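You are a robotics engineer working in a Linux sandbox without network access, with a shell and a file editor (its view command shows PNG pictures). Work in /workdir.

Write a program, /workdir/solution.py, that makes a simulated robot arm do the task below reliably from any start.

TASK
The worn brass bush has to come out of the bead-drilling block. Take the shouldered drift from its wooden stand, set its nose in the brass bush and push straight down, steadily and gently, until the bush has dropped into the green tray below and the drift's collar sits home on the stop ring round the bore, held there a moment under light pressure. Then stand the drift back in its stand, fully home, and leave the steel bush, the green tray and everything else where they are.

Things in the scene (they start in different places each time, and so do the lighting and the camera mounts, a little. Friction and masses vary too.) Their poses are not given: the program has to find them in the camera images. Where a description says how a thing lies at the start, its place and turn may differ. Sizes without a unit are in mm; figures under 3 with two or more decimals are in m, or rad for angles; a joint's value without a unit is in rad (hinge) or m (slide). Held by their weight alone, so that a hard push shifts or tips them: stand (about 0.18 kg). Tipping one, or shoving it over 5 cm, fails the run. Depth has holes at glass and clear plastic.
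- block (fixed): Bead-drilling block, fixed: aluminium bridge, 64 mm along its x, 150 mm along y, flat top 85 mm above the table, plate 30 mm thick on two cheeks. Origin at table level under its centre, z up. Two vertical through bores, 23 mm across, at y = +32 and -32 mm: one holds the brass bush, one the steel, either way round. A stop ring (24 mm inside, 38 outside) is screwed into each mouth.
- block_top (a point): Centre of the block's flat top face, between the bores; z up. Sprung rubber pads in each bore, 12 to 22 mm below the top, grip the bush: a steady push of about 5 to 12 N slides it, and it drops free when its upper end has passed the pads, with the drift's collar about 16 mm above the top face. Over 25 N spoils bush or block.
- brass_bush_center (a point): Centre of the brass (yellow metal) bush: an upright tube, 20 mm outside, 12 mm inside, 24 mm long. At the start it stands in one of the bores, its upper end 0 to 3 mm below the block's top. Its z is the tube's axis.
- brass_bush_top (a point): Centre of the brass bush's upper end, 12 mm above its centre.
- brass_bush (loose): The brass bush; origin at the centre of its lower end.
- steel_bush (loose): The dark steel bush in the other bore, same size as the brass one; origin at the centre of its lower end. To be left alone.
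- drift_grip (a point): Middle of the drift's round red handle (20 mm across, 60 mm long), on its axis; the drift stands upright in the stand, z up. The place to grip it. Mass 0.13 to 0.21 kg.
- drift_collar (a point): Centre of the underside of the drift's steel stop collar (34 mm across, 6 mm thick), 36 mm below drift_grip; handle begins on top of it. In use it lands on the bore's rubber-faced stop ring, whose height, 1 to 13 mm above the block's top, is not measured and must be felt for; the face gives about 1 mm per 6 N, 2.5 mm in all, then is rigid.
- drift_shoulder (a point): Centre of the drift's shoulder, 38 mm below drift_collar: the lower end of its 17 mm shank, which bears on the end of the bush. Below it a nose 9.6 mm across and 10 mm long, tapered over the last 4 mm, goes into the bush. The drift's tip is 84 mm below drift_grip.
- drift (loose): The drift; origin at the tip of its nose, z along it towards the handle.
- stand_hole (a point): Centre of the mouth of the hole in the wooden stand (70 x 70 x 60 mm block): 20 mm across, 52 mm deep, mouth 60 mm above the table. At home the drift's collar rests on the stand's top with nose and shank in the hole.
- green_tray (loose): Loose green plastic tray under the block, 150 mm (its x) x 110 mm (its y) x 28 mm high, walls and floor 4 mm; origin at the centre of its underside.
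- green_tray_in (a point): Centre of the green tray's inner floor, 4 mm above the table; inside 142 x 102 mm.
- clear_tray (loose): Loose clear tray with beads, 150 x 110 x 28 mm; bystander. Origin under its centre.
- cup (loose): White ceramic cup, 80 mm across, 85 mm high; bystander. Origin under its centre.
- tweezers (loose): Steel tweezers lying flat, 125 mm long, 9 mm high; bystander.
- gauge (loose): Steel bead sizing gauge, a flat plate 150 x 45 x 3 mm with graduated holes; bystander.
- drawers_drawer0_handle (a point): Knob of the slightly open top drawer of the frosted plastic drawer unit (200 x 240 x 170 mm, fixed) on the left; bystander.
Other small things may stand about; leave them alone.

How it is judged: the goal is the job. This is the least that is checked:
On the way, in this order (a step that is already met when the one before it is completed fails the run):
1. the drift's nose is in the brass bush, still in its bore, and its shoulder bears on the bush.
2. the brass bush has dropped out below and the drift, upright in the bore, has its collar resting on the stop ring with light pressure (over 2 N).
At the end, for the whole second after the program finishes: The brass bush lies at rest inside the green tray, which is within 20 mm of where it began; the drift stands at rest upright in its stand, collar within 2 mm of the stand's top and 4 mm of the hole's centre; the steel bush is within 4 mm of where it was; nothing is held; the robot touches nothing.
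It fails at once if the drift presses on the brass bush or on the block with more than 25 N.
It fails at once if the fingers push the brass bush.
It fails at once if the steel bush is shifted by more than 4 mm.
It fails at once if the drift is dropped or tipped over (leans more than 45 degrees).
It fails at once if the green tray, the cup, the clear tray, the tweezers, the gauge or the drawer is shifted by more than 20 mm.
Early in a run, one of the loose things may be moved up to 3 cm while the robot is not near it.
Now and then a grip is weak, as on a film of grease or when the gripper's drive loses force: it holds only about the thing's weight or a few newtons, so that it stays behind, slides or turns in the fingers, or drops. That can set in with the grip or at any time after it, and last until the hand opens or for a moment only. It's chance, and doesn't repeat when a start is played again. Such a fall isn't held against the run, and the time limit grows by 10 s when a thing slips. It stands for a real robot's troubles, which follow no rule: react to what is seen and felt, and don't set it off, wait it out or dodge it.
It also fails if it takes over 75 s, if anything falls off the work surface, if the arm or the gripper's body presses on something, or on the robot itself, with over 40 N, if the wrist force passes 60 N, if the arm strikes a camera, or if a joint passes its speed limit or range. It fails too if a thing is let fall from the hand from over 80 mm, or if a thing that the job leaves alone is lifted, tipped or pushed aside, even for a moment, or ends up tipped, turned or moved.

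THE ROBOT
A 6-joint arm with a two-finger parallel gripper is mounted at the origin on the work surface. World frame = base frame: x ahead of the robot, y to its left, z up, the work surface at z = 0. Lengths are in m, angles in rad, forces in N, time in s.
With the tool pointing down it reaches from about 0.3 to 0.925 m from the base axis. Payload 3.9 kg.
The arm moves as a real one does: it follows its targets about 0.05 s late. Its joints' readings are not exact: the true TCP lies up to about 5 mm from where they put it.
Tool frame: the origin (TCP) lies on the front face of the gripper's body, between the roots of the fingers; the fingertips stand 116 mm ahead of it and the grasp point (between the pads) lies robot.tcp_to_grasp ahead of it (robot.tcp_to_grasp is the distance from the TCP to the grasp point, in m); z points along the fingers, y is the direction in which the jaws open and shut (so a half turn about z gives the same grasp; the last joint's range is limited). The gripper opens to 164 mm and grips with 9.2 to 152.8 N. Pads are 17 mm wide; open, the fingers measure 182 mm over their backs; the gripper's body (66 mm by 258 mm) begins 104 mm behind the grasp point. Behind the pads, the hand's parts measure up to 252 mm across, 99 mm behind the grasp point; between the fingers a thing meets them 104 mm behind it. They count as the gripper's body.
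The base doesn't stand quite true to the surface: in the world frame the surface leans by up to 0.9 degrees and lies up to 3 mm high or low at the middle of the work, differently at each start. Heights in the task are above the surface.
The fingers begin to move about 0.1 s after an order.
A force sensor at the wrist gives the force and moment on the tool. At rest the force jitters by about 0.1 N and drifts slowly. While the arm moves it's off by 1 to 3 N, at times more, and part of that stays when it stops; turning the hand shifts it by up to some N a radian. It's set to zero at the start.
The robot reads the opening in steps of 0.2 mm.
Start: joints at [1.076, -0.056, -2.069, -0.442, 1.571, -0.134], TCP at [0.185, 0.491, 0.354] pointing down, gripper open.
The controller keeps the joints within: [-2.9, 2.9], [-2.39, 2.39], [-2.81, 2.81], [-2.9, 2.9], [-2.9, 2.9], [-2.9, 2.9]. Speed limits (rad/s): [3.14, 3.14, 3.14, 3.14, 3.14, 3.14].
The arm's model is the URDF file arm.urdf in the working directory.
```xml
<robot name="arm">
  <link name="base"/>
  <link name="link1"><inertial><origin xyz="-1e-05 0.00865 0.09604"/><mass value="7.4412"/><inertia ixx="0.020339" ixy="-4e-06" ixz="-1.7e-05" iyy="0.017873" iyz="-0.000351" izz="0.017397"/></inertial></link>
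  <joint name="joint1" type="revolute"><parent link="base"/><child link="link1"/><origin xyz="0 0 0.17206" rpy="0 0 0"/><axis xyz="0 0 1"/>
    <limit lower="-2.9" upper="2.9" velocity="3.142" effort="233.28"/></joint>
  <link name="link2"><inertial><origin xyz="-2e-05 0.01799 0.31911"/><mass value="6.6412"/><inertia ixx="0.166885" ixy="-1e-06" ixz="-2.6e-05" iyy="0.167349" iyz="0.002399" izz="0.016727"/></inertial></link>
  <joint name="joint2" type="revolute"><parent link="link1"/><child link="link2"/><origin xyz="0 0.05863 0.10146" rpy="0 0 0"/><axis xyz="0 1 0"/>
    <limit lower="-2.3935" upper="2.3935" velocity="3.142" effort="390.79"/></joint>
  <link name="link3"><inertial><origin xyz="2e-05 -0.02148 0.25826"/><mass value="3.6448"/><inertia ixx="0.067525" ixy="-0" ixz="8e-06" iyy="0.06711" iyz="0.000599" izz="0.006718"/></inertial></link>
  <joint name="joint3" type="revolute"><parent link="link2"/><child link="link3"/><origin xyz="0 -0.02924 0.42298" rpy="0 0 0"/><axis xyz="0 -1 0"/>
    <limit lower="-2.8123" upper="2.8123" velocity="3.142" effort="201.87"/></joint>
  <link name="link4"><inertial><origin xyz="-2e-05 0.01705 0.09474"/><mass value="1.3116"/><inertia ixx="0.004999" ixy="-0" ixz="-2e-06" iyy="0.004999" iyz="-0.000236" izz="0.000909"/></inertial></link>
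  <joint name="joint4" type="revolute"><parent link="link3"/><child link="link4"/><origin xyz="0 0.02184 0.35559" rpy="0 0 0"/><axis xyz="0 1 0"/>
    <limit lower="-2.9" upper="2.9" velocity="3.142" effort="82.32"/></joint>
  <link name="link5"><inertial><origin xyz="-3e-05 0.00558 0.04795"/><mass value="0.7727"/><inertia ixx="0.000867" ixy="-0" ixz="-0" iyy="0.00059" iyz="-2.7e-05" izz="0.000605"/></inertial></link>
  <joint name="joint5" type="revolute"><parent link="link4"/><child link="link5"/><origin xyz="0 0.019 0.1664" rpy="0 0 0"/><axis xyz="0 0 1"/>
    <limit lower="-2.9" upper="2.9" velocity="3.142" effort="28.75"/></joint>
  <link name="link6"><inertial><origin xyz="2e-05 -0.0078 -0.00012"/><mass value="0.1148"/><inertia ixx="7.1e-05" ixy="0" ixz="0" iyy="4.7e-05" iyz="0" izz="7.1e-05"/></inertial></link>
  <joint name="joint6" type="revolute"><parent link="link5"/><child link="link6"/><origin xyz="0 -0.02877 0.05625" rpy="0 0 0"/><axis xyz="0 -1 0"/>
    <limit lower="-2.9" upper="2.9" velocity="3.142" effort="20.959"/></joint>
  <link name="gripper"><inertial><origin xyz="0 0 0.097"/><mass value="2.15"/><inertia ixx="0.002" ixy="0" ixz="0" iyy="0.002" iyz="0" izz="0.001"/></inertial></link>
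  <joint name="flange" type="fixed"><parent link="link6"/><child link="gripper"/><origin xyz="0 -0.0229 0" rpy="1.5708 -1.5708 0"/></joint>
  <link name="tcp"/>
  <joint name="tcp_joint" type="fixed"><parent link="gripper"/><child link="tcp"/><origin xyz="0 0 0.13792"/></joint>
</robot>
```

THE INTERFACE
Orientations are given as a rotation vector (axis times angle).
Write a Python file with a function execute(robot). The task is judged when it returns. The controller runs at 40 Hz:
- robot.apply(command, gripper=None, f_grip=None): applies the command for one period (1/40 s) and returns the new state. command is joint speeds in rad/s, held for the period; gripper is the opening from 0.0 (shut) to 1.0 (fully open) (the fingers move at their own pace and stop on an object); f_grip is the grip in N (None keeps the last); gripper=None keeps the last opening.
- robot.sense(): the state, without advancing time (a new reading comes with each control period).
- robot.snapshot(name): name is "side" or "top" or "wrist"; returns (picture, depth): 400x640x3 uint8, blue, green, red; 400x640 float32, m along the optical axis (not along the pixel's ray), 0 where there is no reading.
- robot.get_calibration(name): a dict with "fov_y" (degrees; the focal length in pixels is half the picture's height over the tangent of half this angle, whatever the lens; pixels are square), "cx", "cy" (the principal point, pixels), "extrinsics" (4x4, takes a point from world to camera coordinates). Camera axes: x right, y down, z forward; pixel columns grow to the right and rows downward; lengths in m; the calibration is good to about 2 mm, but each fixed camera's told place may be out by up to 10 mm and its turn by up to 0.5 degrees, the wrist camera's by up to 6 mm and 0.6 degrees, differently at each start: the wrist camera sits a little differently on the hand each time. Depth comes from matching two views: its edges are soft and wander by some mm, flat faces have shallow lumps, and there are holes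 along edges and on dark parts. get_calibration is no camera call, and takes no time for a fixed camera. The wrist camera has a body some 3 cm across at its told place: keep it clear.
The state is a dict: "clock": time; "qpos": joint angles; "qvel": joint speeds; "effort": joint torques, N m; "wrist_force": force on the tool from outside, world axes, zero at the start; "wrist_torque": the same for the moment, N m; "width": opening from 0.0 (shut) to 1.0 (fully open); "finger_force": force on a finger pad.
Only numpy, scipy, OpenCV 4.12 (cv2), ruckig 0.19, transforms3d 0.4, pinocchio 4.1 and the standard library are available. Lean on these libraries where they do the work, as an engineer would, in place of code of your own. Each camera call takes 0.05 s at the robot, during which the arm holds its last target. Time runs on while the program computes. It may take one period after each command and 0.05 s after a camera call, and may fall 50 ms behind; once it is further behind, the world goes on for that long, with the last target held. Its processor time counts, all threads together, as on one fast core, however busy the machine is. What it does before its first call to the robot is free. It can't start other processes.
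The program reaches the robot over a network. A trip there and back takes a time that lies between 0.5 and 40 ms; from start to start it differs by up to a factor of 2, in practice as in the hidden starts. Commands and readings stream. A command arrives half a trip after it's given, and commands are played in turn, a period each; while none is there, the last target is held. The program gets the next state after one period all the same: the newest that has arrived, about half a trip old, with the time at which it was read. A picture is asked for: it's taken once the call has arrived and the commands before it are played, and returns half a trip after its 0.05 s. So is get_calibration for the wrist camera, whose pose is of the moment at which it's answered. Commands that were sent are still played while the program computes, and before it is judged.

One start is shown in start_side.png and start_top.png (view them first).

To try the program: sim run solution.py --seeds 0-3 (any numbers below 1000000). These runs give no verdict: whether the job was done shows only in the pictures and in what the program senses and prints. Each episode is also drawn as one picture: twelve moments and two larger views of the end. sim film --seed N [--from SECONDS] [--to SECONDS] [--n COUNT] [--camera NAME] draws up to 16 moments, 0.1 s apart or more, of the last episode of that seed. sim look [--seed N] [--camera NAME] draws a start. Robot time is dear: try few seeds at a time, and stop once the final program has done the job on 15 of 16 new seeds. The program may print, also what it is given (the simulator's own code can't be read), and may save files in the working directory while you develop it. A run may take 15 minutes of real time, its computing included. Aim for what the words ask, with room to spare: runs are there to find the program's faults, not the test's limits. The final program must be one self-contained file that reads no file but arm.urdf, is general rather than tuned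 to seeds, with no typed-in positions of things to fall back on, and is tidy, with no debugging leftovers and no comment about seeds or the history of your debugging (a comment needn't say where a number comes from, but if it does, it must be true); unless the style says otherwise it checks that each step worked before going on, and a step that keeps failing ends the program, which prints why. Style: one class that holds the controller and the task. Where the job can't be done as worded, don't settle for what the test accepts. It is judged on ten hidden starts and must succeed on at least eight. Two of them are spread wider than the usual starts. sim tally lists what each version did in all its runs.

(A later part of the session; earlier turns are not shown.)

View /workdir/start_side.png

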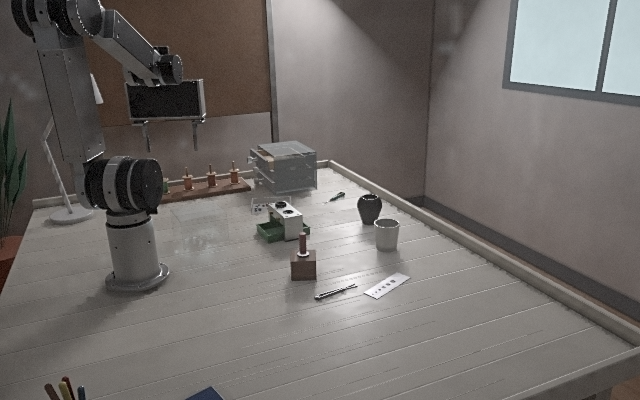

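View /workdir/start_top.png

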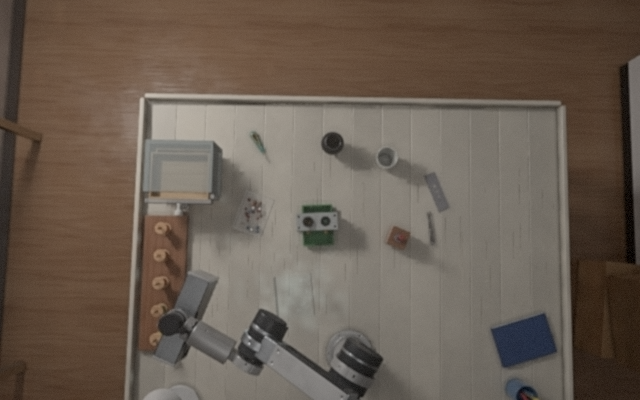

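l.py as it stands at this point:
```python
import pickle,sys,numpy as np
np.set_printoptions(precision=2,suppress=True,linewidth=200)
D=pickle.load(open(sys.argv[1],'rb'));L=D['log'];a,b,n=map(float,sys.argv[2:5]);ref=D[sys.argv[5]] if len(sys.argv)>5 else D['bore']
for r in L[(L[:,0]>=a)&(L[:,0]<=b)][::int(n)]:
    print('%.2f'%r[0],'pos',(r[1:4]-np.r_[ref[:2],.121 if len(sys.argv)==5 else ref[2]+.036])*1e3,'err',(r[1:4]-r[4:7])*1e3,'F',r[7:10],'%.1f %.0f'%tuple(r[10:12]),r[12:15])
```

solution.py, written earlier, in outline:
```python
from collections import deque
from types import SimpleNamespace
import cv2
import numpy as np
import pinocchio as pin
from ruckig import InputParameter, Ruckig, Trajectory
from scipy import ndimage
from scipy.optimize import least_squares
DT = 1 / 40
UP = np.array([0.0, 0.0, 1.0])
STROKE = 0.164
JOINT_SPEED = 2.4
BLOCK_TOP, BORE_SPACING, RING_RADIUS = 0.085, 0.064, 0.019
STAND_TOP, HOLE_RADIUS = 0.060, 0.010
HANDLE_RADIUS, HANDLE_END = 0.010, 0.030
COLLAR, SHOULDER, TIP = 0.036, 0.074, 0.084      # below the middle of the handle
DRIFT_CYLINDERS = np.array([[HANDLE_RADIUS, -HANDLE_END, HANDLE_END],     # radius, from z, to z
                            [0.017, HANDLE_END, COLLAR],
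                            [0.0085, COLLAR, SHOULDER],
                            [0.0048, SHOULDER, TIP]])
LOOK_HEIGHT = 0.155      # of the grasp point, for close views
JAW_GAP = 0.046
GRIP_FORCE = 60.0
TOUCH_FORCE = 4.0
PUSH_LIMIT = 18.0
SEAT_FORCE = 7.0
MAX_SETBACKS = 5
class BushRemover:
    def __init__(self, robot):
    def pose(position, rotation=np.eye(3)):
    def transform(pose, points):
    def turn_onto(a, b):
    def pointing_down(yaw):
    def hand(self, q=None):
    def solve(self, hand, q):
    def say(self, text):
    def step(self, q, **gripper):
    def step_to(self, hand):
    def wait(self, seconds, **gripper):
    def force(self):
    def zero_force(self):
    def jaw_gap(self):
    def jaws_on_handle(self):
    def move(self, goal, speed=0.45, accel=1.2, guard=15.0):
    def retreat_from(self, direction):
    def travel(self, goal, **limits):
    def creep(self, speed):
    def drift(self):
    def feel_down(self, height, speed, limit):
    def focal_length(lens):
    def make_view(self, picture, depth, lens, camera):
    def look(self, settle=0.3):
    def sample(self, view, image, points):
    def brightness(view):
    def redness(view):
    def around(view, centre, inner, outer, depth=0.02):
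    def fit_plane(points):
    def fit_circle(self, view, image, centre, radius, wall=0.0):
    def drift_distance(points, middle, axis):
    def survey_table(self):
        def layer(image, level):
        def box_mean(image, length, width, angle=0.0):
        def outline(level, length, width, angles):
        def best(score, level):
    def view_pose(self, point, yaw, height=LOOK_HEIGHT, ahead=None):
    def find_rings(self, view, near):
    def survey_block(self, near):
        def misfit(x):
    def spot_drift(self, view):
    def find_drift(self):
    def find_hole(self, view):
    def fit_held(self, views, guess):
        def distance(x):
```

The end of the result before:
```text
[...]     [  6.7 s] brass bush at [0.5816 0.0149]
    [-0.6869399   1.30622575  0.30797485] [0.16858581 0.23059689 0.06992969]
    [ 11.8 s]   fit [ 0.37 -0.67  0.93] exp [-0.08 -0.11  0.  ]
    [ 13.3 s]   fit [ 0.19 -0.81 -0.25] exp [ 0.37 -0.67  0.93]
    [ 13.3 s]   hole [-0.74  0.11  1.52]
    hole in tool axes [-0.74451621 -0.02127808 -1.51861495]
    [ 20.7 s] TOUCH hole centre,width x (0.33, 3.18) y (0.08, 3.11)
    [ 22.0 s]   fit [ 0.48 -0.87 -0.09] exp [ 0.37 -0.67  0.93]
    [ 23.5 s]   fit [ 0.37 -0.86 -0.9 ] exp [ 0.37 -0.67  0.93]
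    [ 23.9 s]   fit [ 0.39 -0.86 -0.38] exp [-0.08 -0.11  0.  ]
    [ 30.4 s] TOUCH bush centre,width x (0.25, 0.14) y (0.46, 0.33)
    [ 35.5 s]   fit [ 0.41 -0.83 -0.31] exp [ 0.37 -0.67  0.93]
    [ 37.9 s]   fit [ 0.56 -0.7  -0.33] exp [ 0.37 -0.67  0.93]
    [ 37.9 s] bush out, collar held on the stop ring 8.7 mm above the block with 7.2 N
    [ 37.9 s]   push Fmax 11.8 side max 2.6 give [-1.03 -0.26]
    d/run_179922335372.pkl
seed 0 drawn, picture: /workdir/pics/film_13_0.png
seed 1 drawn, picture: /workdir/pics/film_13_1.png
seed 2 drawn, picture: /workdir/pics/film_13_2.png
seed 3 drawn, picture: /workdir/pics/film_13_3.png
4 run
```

```bash
cd /workdir; python3 l.py d/run_179922341602.pkl 11 13.2 3 hole; python3 l.py d/run_179922341602.pkl 31.5 35 5;  python3 l.py d/run_179922341602.pkl 40.5 47 6;  python3 l.py d/run_179922335372.pkl 25 30.5 4
```

```text
11.01 pos [-0.25  0.1  -0.52] err [0.29 0.28 0.34] F [-0.37  0.17 -0.6 ] 46.0 0 [ 0.04 -0.03  0.01]
11.08 pos [-0.19 -0.07 -0.68] err [0.35 0.12 0.17] F [-0.45  0.41  0.57] 46.0 0 [ 0.04 -0.03  0.  ]
11.16 pos [-0.23 -0.17 -0.68] err [0.31 0.01 0.17] F [-0.07  0.33 -0.24] 46.0 0 [ 0.02 -0.03  0.01]
11.23 pos [-0.24 -0.24 -0.68] err [ 0.3  -0.06  0.17] F [-0.23  0.15  0.12] 46.0 0 [ 0.04 -0.03  0.01]
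11.31 pos [-0.34 -0.27 -0.75] err [ 0.19 -0.08  0.1 ] F [-0.24  0.24 -0.04] 46.0 0 [ 0.03 -0.03  0.  ]
11.38 pos [-0.43 -0.27 -0.82] err [ 0.11 -0.09  0.04] F [0.02 0.14 0.11] 44.8 0 [ 0.03 -0.03  0.  ]
11.46 pos [-0.45 -0.29 -0.83] err [ 0.09 -0.1   0.03] F [-0.11  0.12  0.12] 36.8 0 [ 0.04 -0.03  0.  ]
11.53 pos [-0.48 -0.3  -0.84] err [ 0.06 -0.11  0.02] F [-0.02 -0.03  0.09] 26.1 0 [ 0.03 -0.02 -0.  ]
11.61 pos [-0.44 -0.31 -0.8 ] err [ 0.1  -0.12  0.05] F [-1.15  0.19  2.91] 18.9 60 [0.13 0.2  0.  ]
11.68 pos [-0.45 -0.31 -0.81] err [ 0.09 -0.12  0.05] F [-0.81  0.17  2.67] 18.9 60 [ 0.14  0.19 -0.  ]
11.98 pos [-0.48 -0.27 -0.85] err [ 0.06 -0.08 -0.21] F [ 0.04 -0.48 -0.04] 19.7 6 [-0.08 -0.06 -0.  ]
12.06 pos [-0.57 -0.23 -0.77] err [-0.03 -0.04 -1.61] F [ 0.52 -0.38 -0.38] 19.7 6 [-0.06 -0.13 -0.01]
12.13 pos [-1.56  0.2   0.02] err [-1.02  0.39 -4.72] F [-0.35  0.19 -2.27] 19.7 6 [ 0.01 -0.01  0.02]
12.21 pos [-1.76  0.24  3.99] err [-1.23  0.44 -7.36] F [-0.21  0.44 -1.07] 19.7 6 [ 0.03 -0.01  0.  ]
12.28 pos [-1.59  0.06 10.93] err [-1.07  0.26 -8.83] F [-0.51  0.42 -1.55] 19.7 6 [0.14 0.01 0.  ]
12.36 pos [-1.5  -0.12 19.52] err [-0.99  0.09 -9.22] F [-0.33  0.32 -1.  ] 19.7 6 [ 0.15 -0.01  0.01]
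12.43 pos [-1.39 -0.33 28.7 ] err [-0.88 -0.11 -9.04] F [-0.54 -0.46  0.03] 19.7 6 [ 0.12 -0.01 -0.  ]
12.51 pos [-1.37 -0.47 37.79] err [-0.87 -0.25 -8.96] F [-1.25  0.89  1.29] 19.2 6 [ 0.11 -0.01 -0.  ]
12.58 pos [-1.23 -0.63 46.86] err [-0.73 -0.4  -2.88] F [-0.87  0.95  2.61] 5.0 0 [0.04 0.1  0.01]
12.66 pos [-0.45 -0.97 50.29] err [ 0.04 -0.74  0.54] F [-0.2   0.16  1.73] 1.0 0 [ 0.01 -0.09  0.01]
12.73 pos [-0.56 -0.82 50.17] err [-0.06 -0.59  0.43] F [-0.53  0.24  0.43] 0.5 0 [ 0.03 -0.04 -0.  ]
13.10 pos [-0.59 -0.28 49.69] err [-0.1  -0.05 -0.06] F [-0.38  0.18  0.09] 0.5 0 [ 0.04 -0.03  0.01]
13.18 pos [-0.59 -0.25 49.66] err [-0.1  -0.02 -0.09] F [-0.39  0.18  0.02] 1.5 0 [ 0.04 -0.03  0.01]
31.50 pos [ 0.19 -0.07 51.97] err [ 0.12 -0.08 -0.1 ] F [-0.41 -0.11 -1.47] 18.9 60 [ 0.02 -0.03  0.01]
31.62 pos [ 0.16 -0.09 51.94] err [ 0.1  -0.1  -0.13] F [-0.25 -0.11 -1.56] 18.9 60 [-0.   -0.04 -0.  ]
31.75 pos [ 0.18 -0.09 51.96] err [ 0.12 -0.1   0.04] F [ 0.02 -0.04 -0.07] 18.9 60 [ 0.02 -0.03 -0.  ]
31.88 pos [ 0.27 -0.06 51.86] err [ 0.2  -0.07  0.69] F [-0.17  0.14  0.27] 18.9 60 [ 0.03 -0.05  0.01]
32.00 pos [ 0.22 -0.07 51.07] err [ 0.15 -0.08  0.65] F [-0.    0.23 -0.08] 18.9 60 [ 0.01 -0.04 -0.  ]
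32.12 pos [ 0.19 -0.09 50.22] err [ 0.13 -0.1   0.55] F [ 0.01 -0.02 -0.33] 18.9 60 [ 0.02 -0.04  0.01]
32.25 pos [ 0.16 -0.1  49.38] err [ 0.09 -0.11  0.46] F [-0.24 -0.06 -0.12] 18.9 60 [ 0.02 -0.03 -0.  ]
32.38 pos [ 0.14 -0.1  48.59] err [ 0.08 -0.11  0.42] F [-0.02  0.59 -0.1 ] 18.9 60 [ 0.02 -0.05 -0.01]
32.50 pos [ 0.15 -0.09 47.84] err [ 0.09 -0.1   0.42] F [-0.32  0.33  0.03] 18.9 60 [ 0.02 -0.04  0.01]
32.62 pos [ 0.15 -0.09 47.09] err [ 0.09 -0.1   0.42] F [-0.28  0.15 -0.05] 18.9 60 [ 0.02 -0.04 -0.  ]
32.75 pos [ 0.12 -0.1  46.31] err [ 0.06 -0.11  0.39] F [-0.5  -0.07  0.36] 18.9 60 [ 0.02 -0.04 -0.01]
32.88 pos [ 0.14 -0.09 45.57] err [ 0.08 -0.1   0.4 ] F [-0.24  0.23  0.33] 18.9 60 [ 0.02 -0.03  0.  ]
33.00 pos [ 0.15 -0.09 44.82] err [ 0.09 -0.1   0.4 ] F [-0.43  0.19  0.32] 18.9 60 [ 0.01 -0.04 -0.01]
33.12 pos [ 0.13 -0.08 44.05] err [ 0.06 -0.09  0.38] F [-0.5   0.08 -0.16] 18.9 60 [ 0.01 -0.01 -0.  ]
33.25 pos [ 0.09 -0.09 43.29] err [ 0.02 -0.1   0.37] F [-0.63 -0.12  0.88] 18.9 60 [-0.03  0.14  0.  ]
33.38 pos [ 0.11 -0.07 42.59] err [ 0.05 -0.08  0.42] F [-1.3  -0.31  1.14] 18.9 60 [-0.05  0.31  0.  ]
33.50 pos [-0.09 -0.1  41.63] err [-0.11 -0.1   0.21] F [-1.55 -0.09  0.02] 18.9 60 [-0.12  0.36 -0.  ]
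33.62 pos [-0.09 -0.1  40.9 ] err [-0.05 -0.11  0.23] F [-1.8  -0.16  0.28] 18.9 60 [-0.14  0.45  0.  ]
33.75 pos [-0.1  -0.1  40.22] err [ 0.01 -0.1   0.3 ] F [-1.63 -0.26 -0.06] 18.9 60 [-0.15  0.48  0.01]
33.88 pos [-0.12 -0.12 39.51] err [ 0.04 -0.11  0.34] F [-1.75 -0.31  0.25] 18.9 60 [-0.15  0.48  0.01]
34.00 pos [-0.14 -0.12 38.8 ] err [ 0.07 -0.1   0.23] F [-1.34 -0.8   0.13] 18.9 60 [-0.15  0.49 -0.01]
34.12 pos [-0.16 -0.1  38.52] err [ 0.05 -0.08 -0.05] F [-1.19 -0.48 -0.13] 18.9 60 [-0.14  0.44 -0.  ]
34.25 pos [-0.17 -0.12 38.5 ] err [ 0.04 -0.1  -0.07] F [-1.24 -0.44 -0.03] 18.9 60 [-0.13  0.44 -0.01]
34.38 pos [-0.17 -0.12 38.51] err [ 0.04 -0.1  -0.06] F [-1.25 -0.58 -0.02] 18.9 60 [-0.14  0.44 -0.01]
34.50 pos [-0.18 -0.1  38.5 ] err [-0.02 -0.09 -0.07] F [-1.05 -0.46 -0.04] 18.9 60 [-0.15  0.45 -0.01]
34.62 pos [-0.2  -0.13 38.4 ] err [-0.28 -0.16 -0.17] F [-1.08 -0.46  0.47] 18.9 60 [-0.12  0.4   0.  ]
34.75 pos [-0.26 -0.14 38.13] err [-0.15 -0.13 -0.44] F [-0.84 -0.33 -0.41] 18.9 60 [-0.09  0.29  0.01]
34.88 pos [-0.24 -0.15 38.14] err [-0.03 -0.13 -0.43] F [-0.74 -0.39 -0.09] 18.9 60 [-0.09  0.29 -0.  ]
35.00 pos [-0.24 -0.12 38.16] err [-0.02 -0.1  -0.41] F [-0.74 -0.51 -0.11] 18.9 60 [-0.09  0.29 -0.01]
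40.50 pos [-0.02 -0.15 20.91] err [1.41 0.38 1.83] F [-0.94  0.1   9.4 ] 18.9 60 [-0.02  0.23  0.01]
40.65 pos [-0.02 -0.17 20.15] err [1.4  0.36 1.83] F [-0.7   0.09  9.11] 18.9 60 [-0.01  0.2   0.01]
40.80 pos [-0.03 -0.15 19.39] err [1.39 0.37 1.82] F [-0.66  0.34  8.97] 18.9 60 [-0.    0.22  0.  ]
40.95 pos [-0.06 -0.16 18.6 ] err [1.36 0.37 1.78] F [-0.66 -0.17  9.44] 18.9 60 [-0.03  0.2   0.01]
41.10 pos [-0.08 -0.17 17.83] err [1.35 0.36 1.76] F [-0.55  0.13  8.99] 18.9 60 [-0.01  0.18 -0.01]
41.25 pos [-0.13 -0.18 17.03] err [1.29 0.35 1.7 ] F [-0.48  0.17  8.41] 18.9 60 [-0.    0.18  0.  ]
41.40 pos [-0.23 -0.19 16.16] err [1.19 0.33 1.58] F [-1.07  0.09  7.69] 18.9 60 [-0.05  0.18  0.  ]
41.62 pos [-1.51 -0.53 13.97] err [-0.09 -0.    0.1 ] F [ 0.21  0.45 -0.08] 18.9 60 [ 0.02 -0.06  0.01]
41.77 pos [-1.44 -0.5  13.49] err [-0.01  0.03  0.22] F [0.11 0.43 0.25] 18.9 60 [ 0.02 -0.04  0.  ]
41.92 pos [-1.38 -0.6  12.91] err [ 0.05 -0.07  0.23] F [0.01 0.23 0.29] 18.9 60 [ 0.01 -0.02  0.01]
42.08 pos [-1.37 -0.63 12.31] err [ 0.06 -0.11  0.24] F [-0.14  0.21  0.32] 18.9 60 [ 0.03 -0.04  0.01]
42.23 pos [-1.35 -0.64 11.74] err [ 0.07 -0.12  0.26] F [-0.15  0.1   0.23] 18.9 60 [ 0.01 -0.04  0.01]
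42.38 pos [-1.35 -0.64 11.13] err [ 0.08 -0.12  0.26] F [0.03 0.24 0.17] 18.9 60 [ 0.01 -0.03 -0.01]
42.52 pos [-1.37 -0.65 10.52] err [ 0.06 -0.12  0.24] F [ 0.24  0.5  -0.12] 18.9 60 [ 0.02 -0.03  0.01]
42.67 pos [-1.35 -0.64  9.95] err [ 0.08 -0.11  0.27] F [-0.23  0.4  -0.21] 18.9 60 [ 0.01 -0.03  0.  ]
42.83 pos [-1.35 -0.65  9.33] err [ 0.08 -0.12  0.25] F [-0.2  -0.14 -0.47] 18.9 60 [ 0.01 -0.03 -0.01]
42.98 pos [-1.36 -0.65  8.72] err [ 0.07 -0.12  0.24] F [-0.08  0.13 -0.21] 18.9 60 [ 0.02 -0.03  0.  ]
43.12 pos [-1.35 -0.63  8.14] err [ 0.08 -0.1   0.27] F [-0.59  0.16 -0.13] 18.9 60 [ 0.03 -0.04  0.  ]
43.27 pos [-1.36 -0.65  7.52] err [ 0.07 -0.12  0.25] F [-0.29  0.19 -0.14] 18.9 60 [ 0.01 -0.05  0.01]
43.42 pos [-1.37 -0.62  6.92] err [ 0.06 -0.09  0.25] F [-0.03  0.24 -0.16] 18.9 60 [ 0.01 -0.04 -0.  ]
43.58 pos [-1.37 -0.65  6.33] err [ 0.06 -0.12  0.25] F [ 0.17  0.16 -0.25] 18.9 60 [ 0.   -0.03  0.01]
43.73 pos [-1.35 -0.65  5.75] err [ 0.08 -0.12  0.27] F [ 0.18 -0.06 -0.49] 18.9 60 [ 0.01 -0.03 -0.  ]
43.88 pos [-1.34 -0.62  5.16] err [ 0.09 -0.1   0.28] F [ 0.26 -0.22  0.  ] 18.9 60 [ 0.02 -0.03 -0.  ]
44.02 pos [-1.36 -0.63  4.53] err [ 0.07 -0.11  0.25] F [0.21 0.06 0.22] 18.9 60 [ 0.02 -0.04  0.  ]
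44.17 pos [-1.36 -0.62  3.94] err [ 0.07 -0.1   0.26] F [0.07 0.04 0.14] 18.9 60 [ 0.01 -0.04  0.  ]
44.33 pos [-1.25 -0.6   3.48] err [ 0.18 -0.07  0.39] F [-3.   -0.94  4.8 ] 18.9 60 [-0.26  0.83  0.  ]
44.48 pos [-1.17 -0.57  3.39] err [0.6  0.05 0.27] F [-6.86 -2.   12.17] 18.9 60 [-0.59  1.87  0.  ]
44.62 pos [-1.35 -0.63  3.47] err [ 0.84  0.11 -0.02] F [-0.85 -0.36  3.63] 18.9 60 [-0.05  0.25  0.  ]
44.77 pos [-1.56 -0.7   3.46] err [0.65 0.05 0.36] F [1.81 0.76 3.03] 18.9 60 [ 0.27 -0.59 -0.01]
44.92 pos [-1.58 -0.71  3.43] err [ 0.5  -0.01  0.62] F [1.87 0.77 4.45] 18.9 60 [ 0.26 -0.62 -0.01]
45.08 pos [-1.54 -0.71  3.39] err [ 0.43 -0.05  0.79] F [0.12 0.2  7.51] 18.9 60 [ 0.1  -0.11  0.  ]
45.23 pos [-1.47 -0.68  3.4 ] err [ 0.54 -0.01  0.65] F [-1.6  -0.62 10.04] 18.9 60 [-0.07  0.37  0.  ]
45.38 pos [-1.48 -0.69  3.38] err [0.61 0.   0.35] F [-1.63 -0.54  9.98] 18.9 60 [-0.08  0.38 -0.  ]
45.52 pos [-1.56 -0.71  3.39] err [0.58 0.   0.11] F [0.82 0.37 7.5 ] 18.9 60 [ 0.19 -0.32 -0.  ]
45.67 pos [-1.6  -0.73  3.42] err [ 0.45 -0.05  0.14] F [3.04 0.91 6.89] 18.9 60 [ 0.37 -0.97 -0.  ]
45.83 pos [-1.61 -0.74  3.42] err [ 0.19 -0.14  0.16] F [3.12 0.98 6.83] 18.9 60 [ 0.37 -0.99 -0.01]
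45.98 pos [-1.61 -0.73  3.4 ] err [-0.07 -0.21  0.15] F [2.96 0.97 6.45] 18.9 60 [ 0.37 -0.93 -0.01]
46.12 pos [-1.52 -0.7   3.4 ] err [-0.18 -0.26  0.2 ] F [0.01 0.26 8.82] 18.9 60 [ 0.1  -0.13 -0.01]
46.27 pos [-1.48 -0.68  3.39] err [-0.12 -0.23 -0.02] F [-1.24 -0.37 10.35] 18.9 60 [ 0.01  0.17 -0.  ]
46.42 pos [-1.5  -0.69  3.39] err [-0.13 -0.24 -0.32] F [-0.32  0.22  9.98] 18.9 60 [ 0.09 -0.06  0.  ]
46.58 pos [-1.53 -0.7   3.42] err [-0.16 -0.24 -0.55] F [0.99 0.25 8.06] 18.9 60 [ 0.23 -0.5   0.  ]
46.73 pos [-1.56 -0.72  3.44] err [-0.29 -0.3  -0.54] F [2.75 0.77 5.39] 18.9 60 [ 0.38 -0.95 -0.01]
46.88 pos [-1.55 -0.7   3.46] err [-0.48 -0.34 -0.32] F [2.11 0.71 3.13] 18.9 60 [ 0.29 -0.73 -0.01]
25.02 pos [ 0.09 -0.12 51.71] err [ 0.01 -0.11 -0.02] F [-0.1   0.13  0.02] 18.9 60 [-0.    0.03 -0.  ]
25.12 pos [ 0.26 -0.14 51.75] err [ 0.18 -0.14  0.62] F [-0.    0.22  0.13] 18.9 60 [0.   0.02 0.01]
25.22 pos [ 0.31 -0.15 51.28] err [ 0.24 -0.14  0.74] F [ 0.34  0.26 -0.05] 18.9 60 [-0.    0.03  0.01]
25.32 pos [ 0.21 -0.13 50.51] err [ 0.13 -0.12  0.57] F [ 0.05 -0.14  0.27] 18.9 60 [-0.    0.03  0.01]
25.42 pos [ 0.18 -0.13 49.82] err [ 0.1  -0.12  0.48] F [0.02 0.22 0.14] 18.9 60 [0.01 0.03 0.01]
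25.52 pos [ 0.15 -0.15 49.15] err [ 0.07 -0.14  0.41] F [ 0.11 -0.1   0.09] 18.9 60 [-0.    0.03 -0.01]
25.62 pos [ 0.14 -0.14 48.52] err [ 0.06 -0.14  0.39] F [ 0.27 -0.21 -0.06] 18.9 60 [ 0.    0.04 -0.01]
25.72 pos [ 0.15 -0.14 47.91] err [ 0.07 -0.13  0.38] F [ 0.15 -0.37  0.42] 18.9 60 [-0.01  0.02 -0.  ]
25.82 pos [ 0.13 -0.14 47.29] err [ 0.05 -0.13  0.35] F [0.42 0.01 0.14] 18.9 60 [-0.01  0.03 -0.  ]
25.92 pos [ 0.13 -0.16 46.7 ] err [ 0.06 -0.15  0.36] F [ 0.22 -0.11  0.47] 18.9 60 [-0.    0.03 -0.01]
26.02 pos [ 0.13 -0.13 46.08] err [ 0.05 -0.12  0.34] F [ 0.18  0.19 -0.22] 18.9 60 [0.01 0.04 0.  ]
26.12 pos [ 0.12 -0.14 45.49] err [ 0.04 -0.13  0.35] F [ 0.05  0.35 -0.04] 18.9 60 [ 0.    0.03 -0.  ]
26.22 pos [ 0.11 -0.15 44.87] err [ 0.04 -0.14  0.33] F [ 0.28  0.29 -0.19] 18.9 60 [-0.    0.02 -0.  ]
26.32 pos [ 0.13 -0.16 44.3 ] err [ 0.05 -0.15  0.37] F [ 0.45  0.01 -0.04] 18.9 60 [-0.    0.03 -0.  ]
26.42 pos [ 0.12 -0.13 43.67] err [ 0.05 -0.13  0.34] F [ 0.44  0.04 -0.09] 18.9 60 [-0.01  0.03 -0.01]
26.52 pos [ 0.13 -0.15 43.09] err [ 0.05 -0.14  0.35] F [-0.04  0.13 -0.01] 18.9 60 [0.   0.03 0.  ]
26.62 pos [ 0.12 -0.14 42.47] err [ 0.04 -0.13  0.33] F [0.49 0.09 0.29] 18.9 60 [ 0.01  0.03 -0.01]
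26.72 pos [ 0.12 -0.16 41.86] err [ 0.04 -0.15  0.32] F [ 0.22 -0.08  0.13] 18.9 60 [-0.02  0.04 -0.  ]
26.82 pos [ 0.12 -0.15 41.29] err [ 0.05 -0.14  0.35] F [ 0.36 -0.28  0.06] 18.9 60 [-0.    0.04 -0.01]
26.92 pos [ 0.11 -0.16 40.65] err [ 0.03 -0.15  0.31] F [ 0.32 -0.21  0.06] 18.9 60 [-0.01  0.04  0.  ]
27.02 pos [ 0.11 -0.16 40.07] err [ 0.04 -0.15  0.33] F [ 0.16 -0.12  0.19] 18.9 60 [ 0.    0.04 -0.  ]
27.12 pos [ 0.11 -0.16 39.48] err [ 0.04 -0.15  0.34] F [ 0.3  -0.09  0.25] 18.9 60 [-0.01  0.03 -0.01]
27.22 pos [ 0.14 -0.15 38.89] err [ 0.06 -0.14  0.35] F [ 0.22 -0.31 -0.11] 18.9 60 [-0.    0.03 -0.  ]
27.32 pos [ 0.09 -0.17 38.32] err [ 0.01 -0.16 -0.06] F [-0.13 -0.28 -0.19] 18.9 60 [ 0.01  0.04 -0.01]
27.42 pos [ 0.08 -0.15 38.31] err [ 0.01 -0.14 -0.07] F [ 0.05 -0.39 -0.05] 18.9 60 [0.01 0.03 0.  ]
27.52 pos [ 0.07 -0.15 38.29] err [-0.   -0.14 -0.09] F [-0.06 -0.36 -0.26] 18.9 60 [-0.    0.04 -0.01]
27.62 pos [ 0.07 -0.15 38.3 ] err [-0.   -0.14 -0.09] F [-0.01 -0.49 -0.18] 18.9 60 [ 0.01  0.04 -0.  ]
27.72 pos [ 0.08 -0.16 38.31] err [ 0.01 -0.15 -0.08] F [-0.03 -0.51 -0.02] 18.9 60 [ 0.    0.04 -0.01]
27.82 pos [ 0.08 -0.15 38.3 ] err [-0.15 -0.13 -0.08] F [-0.1  -0.42  0.09] 18.9 60 [-0.    0.04 -0.  ]
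27.92 pos [ 0.05 -0.17 38.14] err [-0.37 -0.12 -0.24] F [ 0.07 -0.37 -0.07] 18.9 60 [ 0.01  0.03 -0.  ]
28.02 pos [-0.01 -0.14 37.9 ] err [-0.63 -0.06 -0.49] F [ 0.05 -0.56  0.01] 18.9 60 [-0.01  0.03  0.  ]
28.12 pos [ 0.18 -0.17 37.85] err [-0.64 -0.07 -0.53] F [-0.15 -0.59 -0.06] 18.9 60 [-0.    0.04 -0.01]
28.22 pos [ 0.59 -0.19 38.03] err [-0.18 -0.1  -0.36] F [-0.92 -0.32 -0.08] 18.9 60 [-0.    0.4  -0.01]
28.32 pos [ 0.62 -0.21 38.09] err [ 0.54 -0.2  -0.29] F [-1.17 -0.44 -0.7 ] 18.9 60 [-0.02  0.46 -0.01]
28.42 pos [ 0.62 -0.2  38.26] err [ 0.55 -0.19 -0.13] F [-0.98 -0.3  -0.15] 18.9 60 [-0.03  0.47  0.  ]
28.52 pos [ 0.5  -0.21 38.27] err [ 0.43 -0.21 -0.12] F [-0.71 -0.17 -0.05] 18.9 60 [-0.02  0.35 -0.  ]
28.62 pos [ 0.39 -0.18 38.36] err [ 0.46 -0.19 -0.02] F [-0.22 -0.17 -0.21] 18.9 60 [-0.02  0.21 -0.01]
28.72 pos [ 0.1  -0.14 38.42] err [ 0.16 -0.15  0.03] F [ 0.03  0.03 -0.05] 18.9 60 [ 0.01  0.05 -0.  ]
28.82 pos [ 0.09 -0.16 38.45] err [-0.01 -0.15  0.06] F [0.23 0.13 0.1 ] 18.9 60 [0.02 0.01 0.  ]
28.92 pos [ 0.09 -0.16 38.44] err [-0.23 -0.12  0.06] F [ 0.13 -0.21 -0.02] 18.9 60 [ 0.    0.03 -0.  ]
29.02 pos [ 0.09 -0.16 38.44] err [-0.24 -0.12  0.05] F [ 0.32 -0.04  0.01] 18.9 60 [-0.01  0.02 -0.  ]
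29.12 pos [ 0.09 -0.16 38.44] err [-0.23 -0.12  0.06] F [ 0.36 -0.1  -0.03] 18.9 60 [-0.    0.04 -0.01]
29.22 pos [ 0.11 -0.15 38.45] err [-0.19  0.09  0.07] F [ 0.31 -0.07  0.03] 18.9 60 [-0.01  0.03  0.01]
29.32 pos [ 0.1  -0.17 38.45] err [-0.18  0.27  0.07] F [0.25 0.04 0.28] 18.9 60 [ 0.    0.02 -0.  ]
29.42 pos [ 0.05 -0.16 38.33] err [-0.2   0.47 -0.06] F [ 0.37 -0.04  0.26] 18.9 60 [-0.    0.02 -0.01]
29.52 pos [ 0.13 -0.19 38.34] err [-0.1   0.64 -0.05] F [ 0.43 -0.07  0.08] 18.9 60 [ 0.01  0.03 -0.01]
29.62 pos [ 0.18 -0.47 38.36] err [-0.02  0.56 -0.02] F [0.37 0.38 0.12] 18.9 60 [ 0.05  0.05 -0.  ]
29.72 pos [ 0.18 -0.8  38.35] err [-0.02  0.19 -0.03] F [0.01 0.69 0.31] 18.9 60 [ 0.24  0.21 -0.  ]
29.82 pos [ 0.26 -0.8  38.34] err [-0.06 -0.75 -0.05] F [-0.27  0.48  0.34] 18.9 60 [ 0.14  0.31 -0.  ]
29.92 pos [ 0.36 -0.62 38.34] err [ 0.03 -0.58 -0.04] F [-0.2   0.54  0.45] 18.9 60 [ 0.15  0.28 -0.01]
30.02 pos [ 0.33 -0.64 38.32] err [ 0.01 -0.6  -0.07] F [-0.3   0.3   0.42] 18.9 60 [ 0.14  0.29 -0.  ]
30.12 pos [ 0.39 -0.49 38.38] err [ 0.05 -0.6  -0.01] F [-0.2   0.16  0.57] 18.9 60 [0.06 0.27 0.  ]
30.22 pos [ 0.45 -0.19 38.43] err [ 0.11 -0.28  0.05] F [-0.55 -0.12  0.45] 18.9 60 [-0.05  0.3  -0.  ]
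30.32 pos [ 0.42 -0.14 38.41] err [ 0.1  -0.08  0.03] F [-0.46 -0.3   0.51] 18.9 60 [-0.06  0.28 -0.01]
30.42 pos [ 0.43 -0.15 38.43] err [0.17 0.35 0.04] F [-0.37 -0.19  0.38] 18.9 60 [-0.05  0.27  0.  ]
```

```bash
cd /workdir; cat > o2.py <<'E'
import pickle,glob,numpy as np,time
from solution import *
np.set_printoptions(precision=2,suppress=True,linewidth=200)
b=BushRemover.__new__(BushRemover);b.model=pin.buildModelFromUrdf('arm.urdf');b.data=b.model.createData();b.tcp=b.model.getFrameId('tcp');b.base=np.eye(4);b.tcp_to_hand=b.pose([0,0,.1042])
for f,near in zip(sorted(glob.glob('d/p1*')),([.457,.153,.088],[.458,.23,.085])):
    shots,log=pickle.load(open(f,'rb'));S=[];X=np.linalg.inv(shots[1]['T'])@np.linalg.inv(shots[1]['c']['extrinsics'])
    for s in shots[1:11]:
        q=[l for l in log if l['clock']==s['t']][0]['qpos'];q=b.solve(s['T'],q)
        v=b.make_view(s['im'],s['dep'],s['c'],s['T']@X);r=b.find_rings(v,np.array(near)) if s['tag'][0]=='b' else None
        p=v.points[::4,120:520:4].reshape(-1,3);p=p[abs(p[:,2])<.015];pl=b.fit_plane(p);Ti=np.linalg.inv(v.camera);c=np.r_[p[:,:2].mean(0),0];c[2]=pl@np.r_[c[:2],1]
        S.append((q,Ti[:3,:3]@np.r_[-pl[:2],1],r and b.transform(Ti,np.array([x.centre for x in r])),b.transform(Ti,c)))
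    def res(x,use,show=False):
        D=b.pose(x[:3],pin.exp3(x[3:6]));e=[x[:3]/.004,x[3:6]/.007,x[14:16]/.01,[x[16]/.01],[(np.linalg.norm(x[8:10]-x[11:13])-.064)/.0002]]
        for i in use:
            q,n,c,t=S[i];C=b.hand(q+np.r_[0,0,0,x[14:16],0])@X@D;a=(C[:3,:3]@n)[:2]-x[6:8];e.append(a/.002)
            r=None if c is None else b.transform(C,c*(1+x[16])).ravel()-x[8:14]
            if c is not None:e.append(r/.0003)
            if show:print(i,a*57.3,r if r is None else r*1e3,'table %.2f'%((b.transform(C,t*(1+x[16]))-x[8:11])@np.r_[x[6:8],1]*1e3))
        return np.concatenate(e)
    for use in ([0,1,2,3,4,5],[0,2,4],[0,1,2,4],[1,2,4]):
        x=least_squares(res,np.r_[np.zeros(8),near,np.array(near)+[0,.06,0],0,0,0],args=(use,),method='lm').x
        print(use,x[:3]*1e3,x[3:6]*57.3,'n',x[6:8]*57.3,x[8:11]*1e3,'dq',x[14:16]*57.3,'scale',x[16:]*100)
        if len(use)==6:res(x,range(10),True)
E
python3 o2.py
```

```text
[0, 1, 2, 3, 4, 5] [-2.93 -2.15 -0.5 ] [0.2  0.38 0.23] n [ 0.12 -0.52] [450.73 126.83  94.22] dq [-0.43  0.21] scale [0.28]
0 [-0.01 -0.01] [-0.02 -0.02 -0.16 -0.06 -0.13  0.01] table -89.28
1 [ 0.04 -0.  ] [ 0.05  0.15  0.06 -0.01 -0.07  0.01] table -89.35
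2 [0.01 0.02] [ 0.03  0.04  0.    0.03 -0.06  0.06] table -89.29
3 [ 0.01 -0.  ] [-0.05  0.15  0.06  0.02 -0.05  0.03] table -89.35
4 [-0.03 -0.  ] [ 0.09 -0.05  0.04 -0.07  0.04 -0.1 ] table -89.41
5 [-0.02 -0.01] None table -89.40
6 [-0.08 -0.03] None table -89.21
7 [-0.07 -0.06] None table -89.11
8 [-0.05  0.03] None table -89.24
9 [-0.09 -0.01] None table -89.16
[0, 2, 4] [-2.98 -2.19 -0.51] [0.2  0.39 0.19] n [ 0.11 -0.52] [450.78 126.76  94.24] dq [-0.43  0.21] scale [0.26]
[0, 1, 2, 4] [-2.95 -2.15 -0.5 ] [0.21 0.39 0.21] n [ 0.12 -0.52] [450.74 126.82  94.2 ] dq [-0.42  0.22] scale [0.28]
[1, 2, 4] [-2.99 -2.25 -0.52] [0.2  0.41 0.13] n [ 0.31 -0.37] [449.77 125.91  93.03] dq [-0.22  0.1 ] scale [0.49]
[0, 1, 2, 3, 4, 5] [ 3.77 -1.22 -0.27] [0.23 0.05 0.29] n [0.78 0.03] [473.92 199.39  90.19] dq [-0.44  0.23] scale [0.09]
0 [ 0. -0.] [-0.08 -0.04 -0.12 -0.03 -0.03  0.03] table -88.73
1 [-0.01 -0.01] [-0.02  0.13  0.1  -0.06  0.02  0.03] table -88.69
2 [-0.01  0.03] None table -88.59
3 [-0.01 -0.01] [-0.02 -0.   -0.03 -0.09  0.06 -0.  ] table -88.64
4 [ 0.02 -0.  ] [ 0.03  0.14  0.1  -0.02 -0.08 -0.06] table -88.74
5 [0.01 0.  ] [ 0.04 -0.11 -0.05  0.24 -0.09  0.01] table -88.67
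6 [-0.07 -0.02] None table -88.65
7 [-0.07 -0.08] None table -88.50
8 [-0.01 -0.03] None table -88.72
9 [-0.05 -0.03] None table -88.58
[0, 2, 4] [ 3.75 -1.83 -0.42] [ 0.21  0.13 -0.  ] n [1.1  0.35] [472.55 197.21  88.9 ] dq [-0.04  0.07] scale [0.07]
[0, 1, 2, 4] [ 3.63 -1.27 -0.29] [0.23 0.09 0.07] n [ 0.86 -0.02] [473.64 199.77  89.97] dq [-0.39  0.31] scale [0.07]
[1, 2, 4] [ 3.62 -1.38 -0.32] [ 0.21  0.12 -0.  ] n [1.07 0.2 ] [472.54 198.55  88.53] dq [-0.12  0.19] scale [0.27]
```

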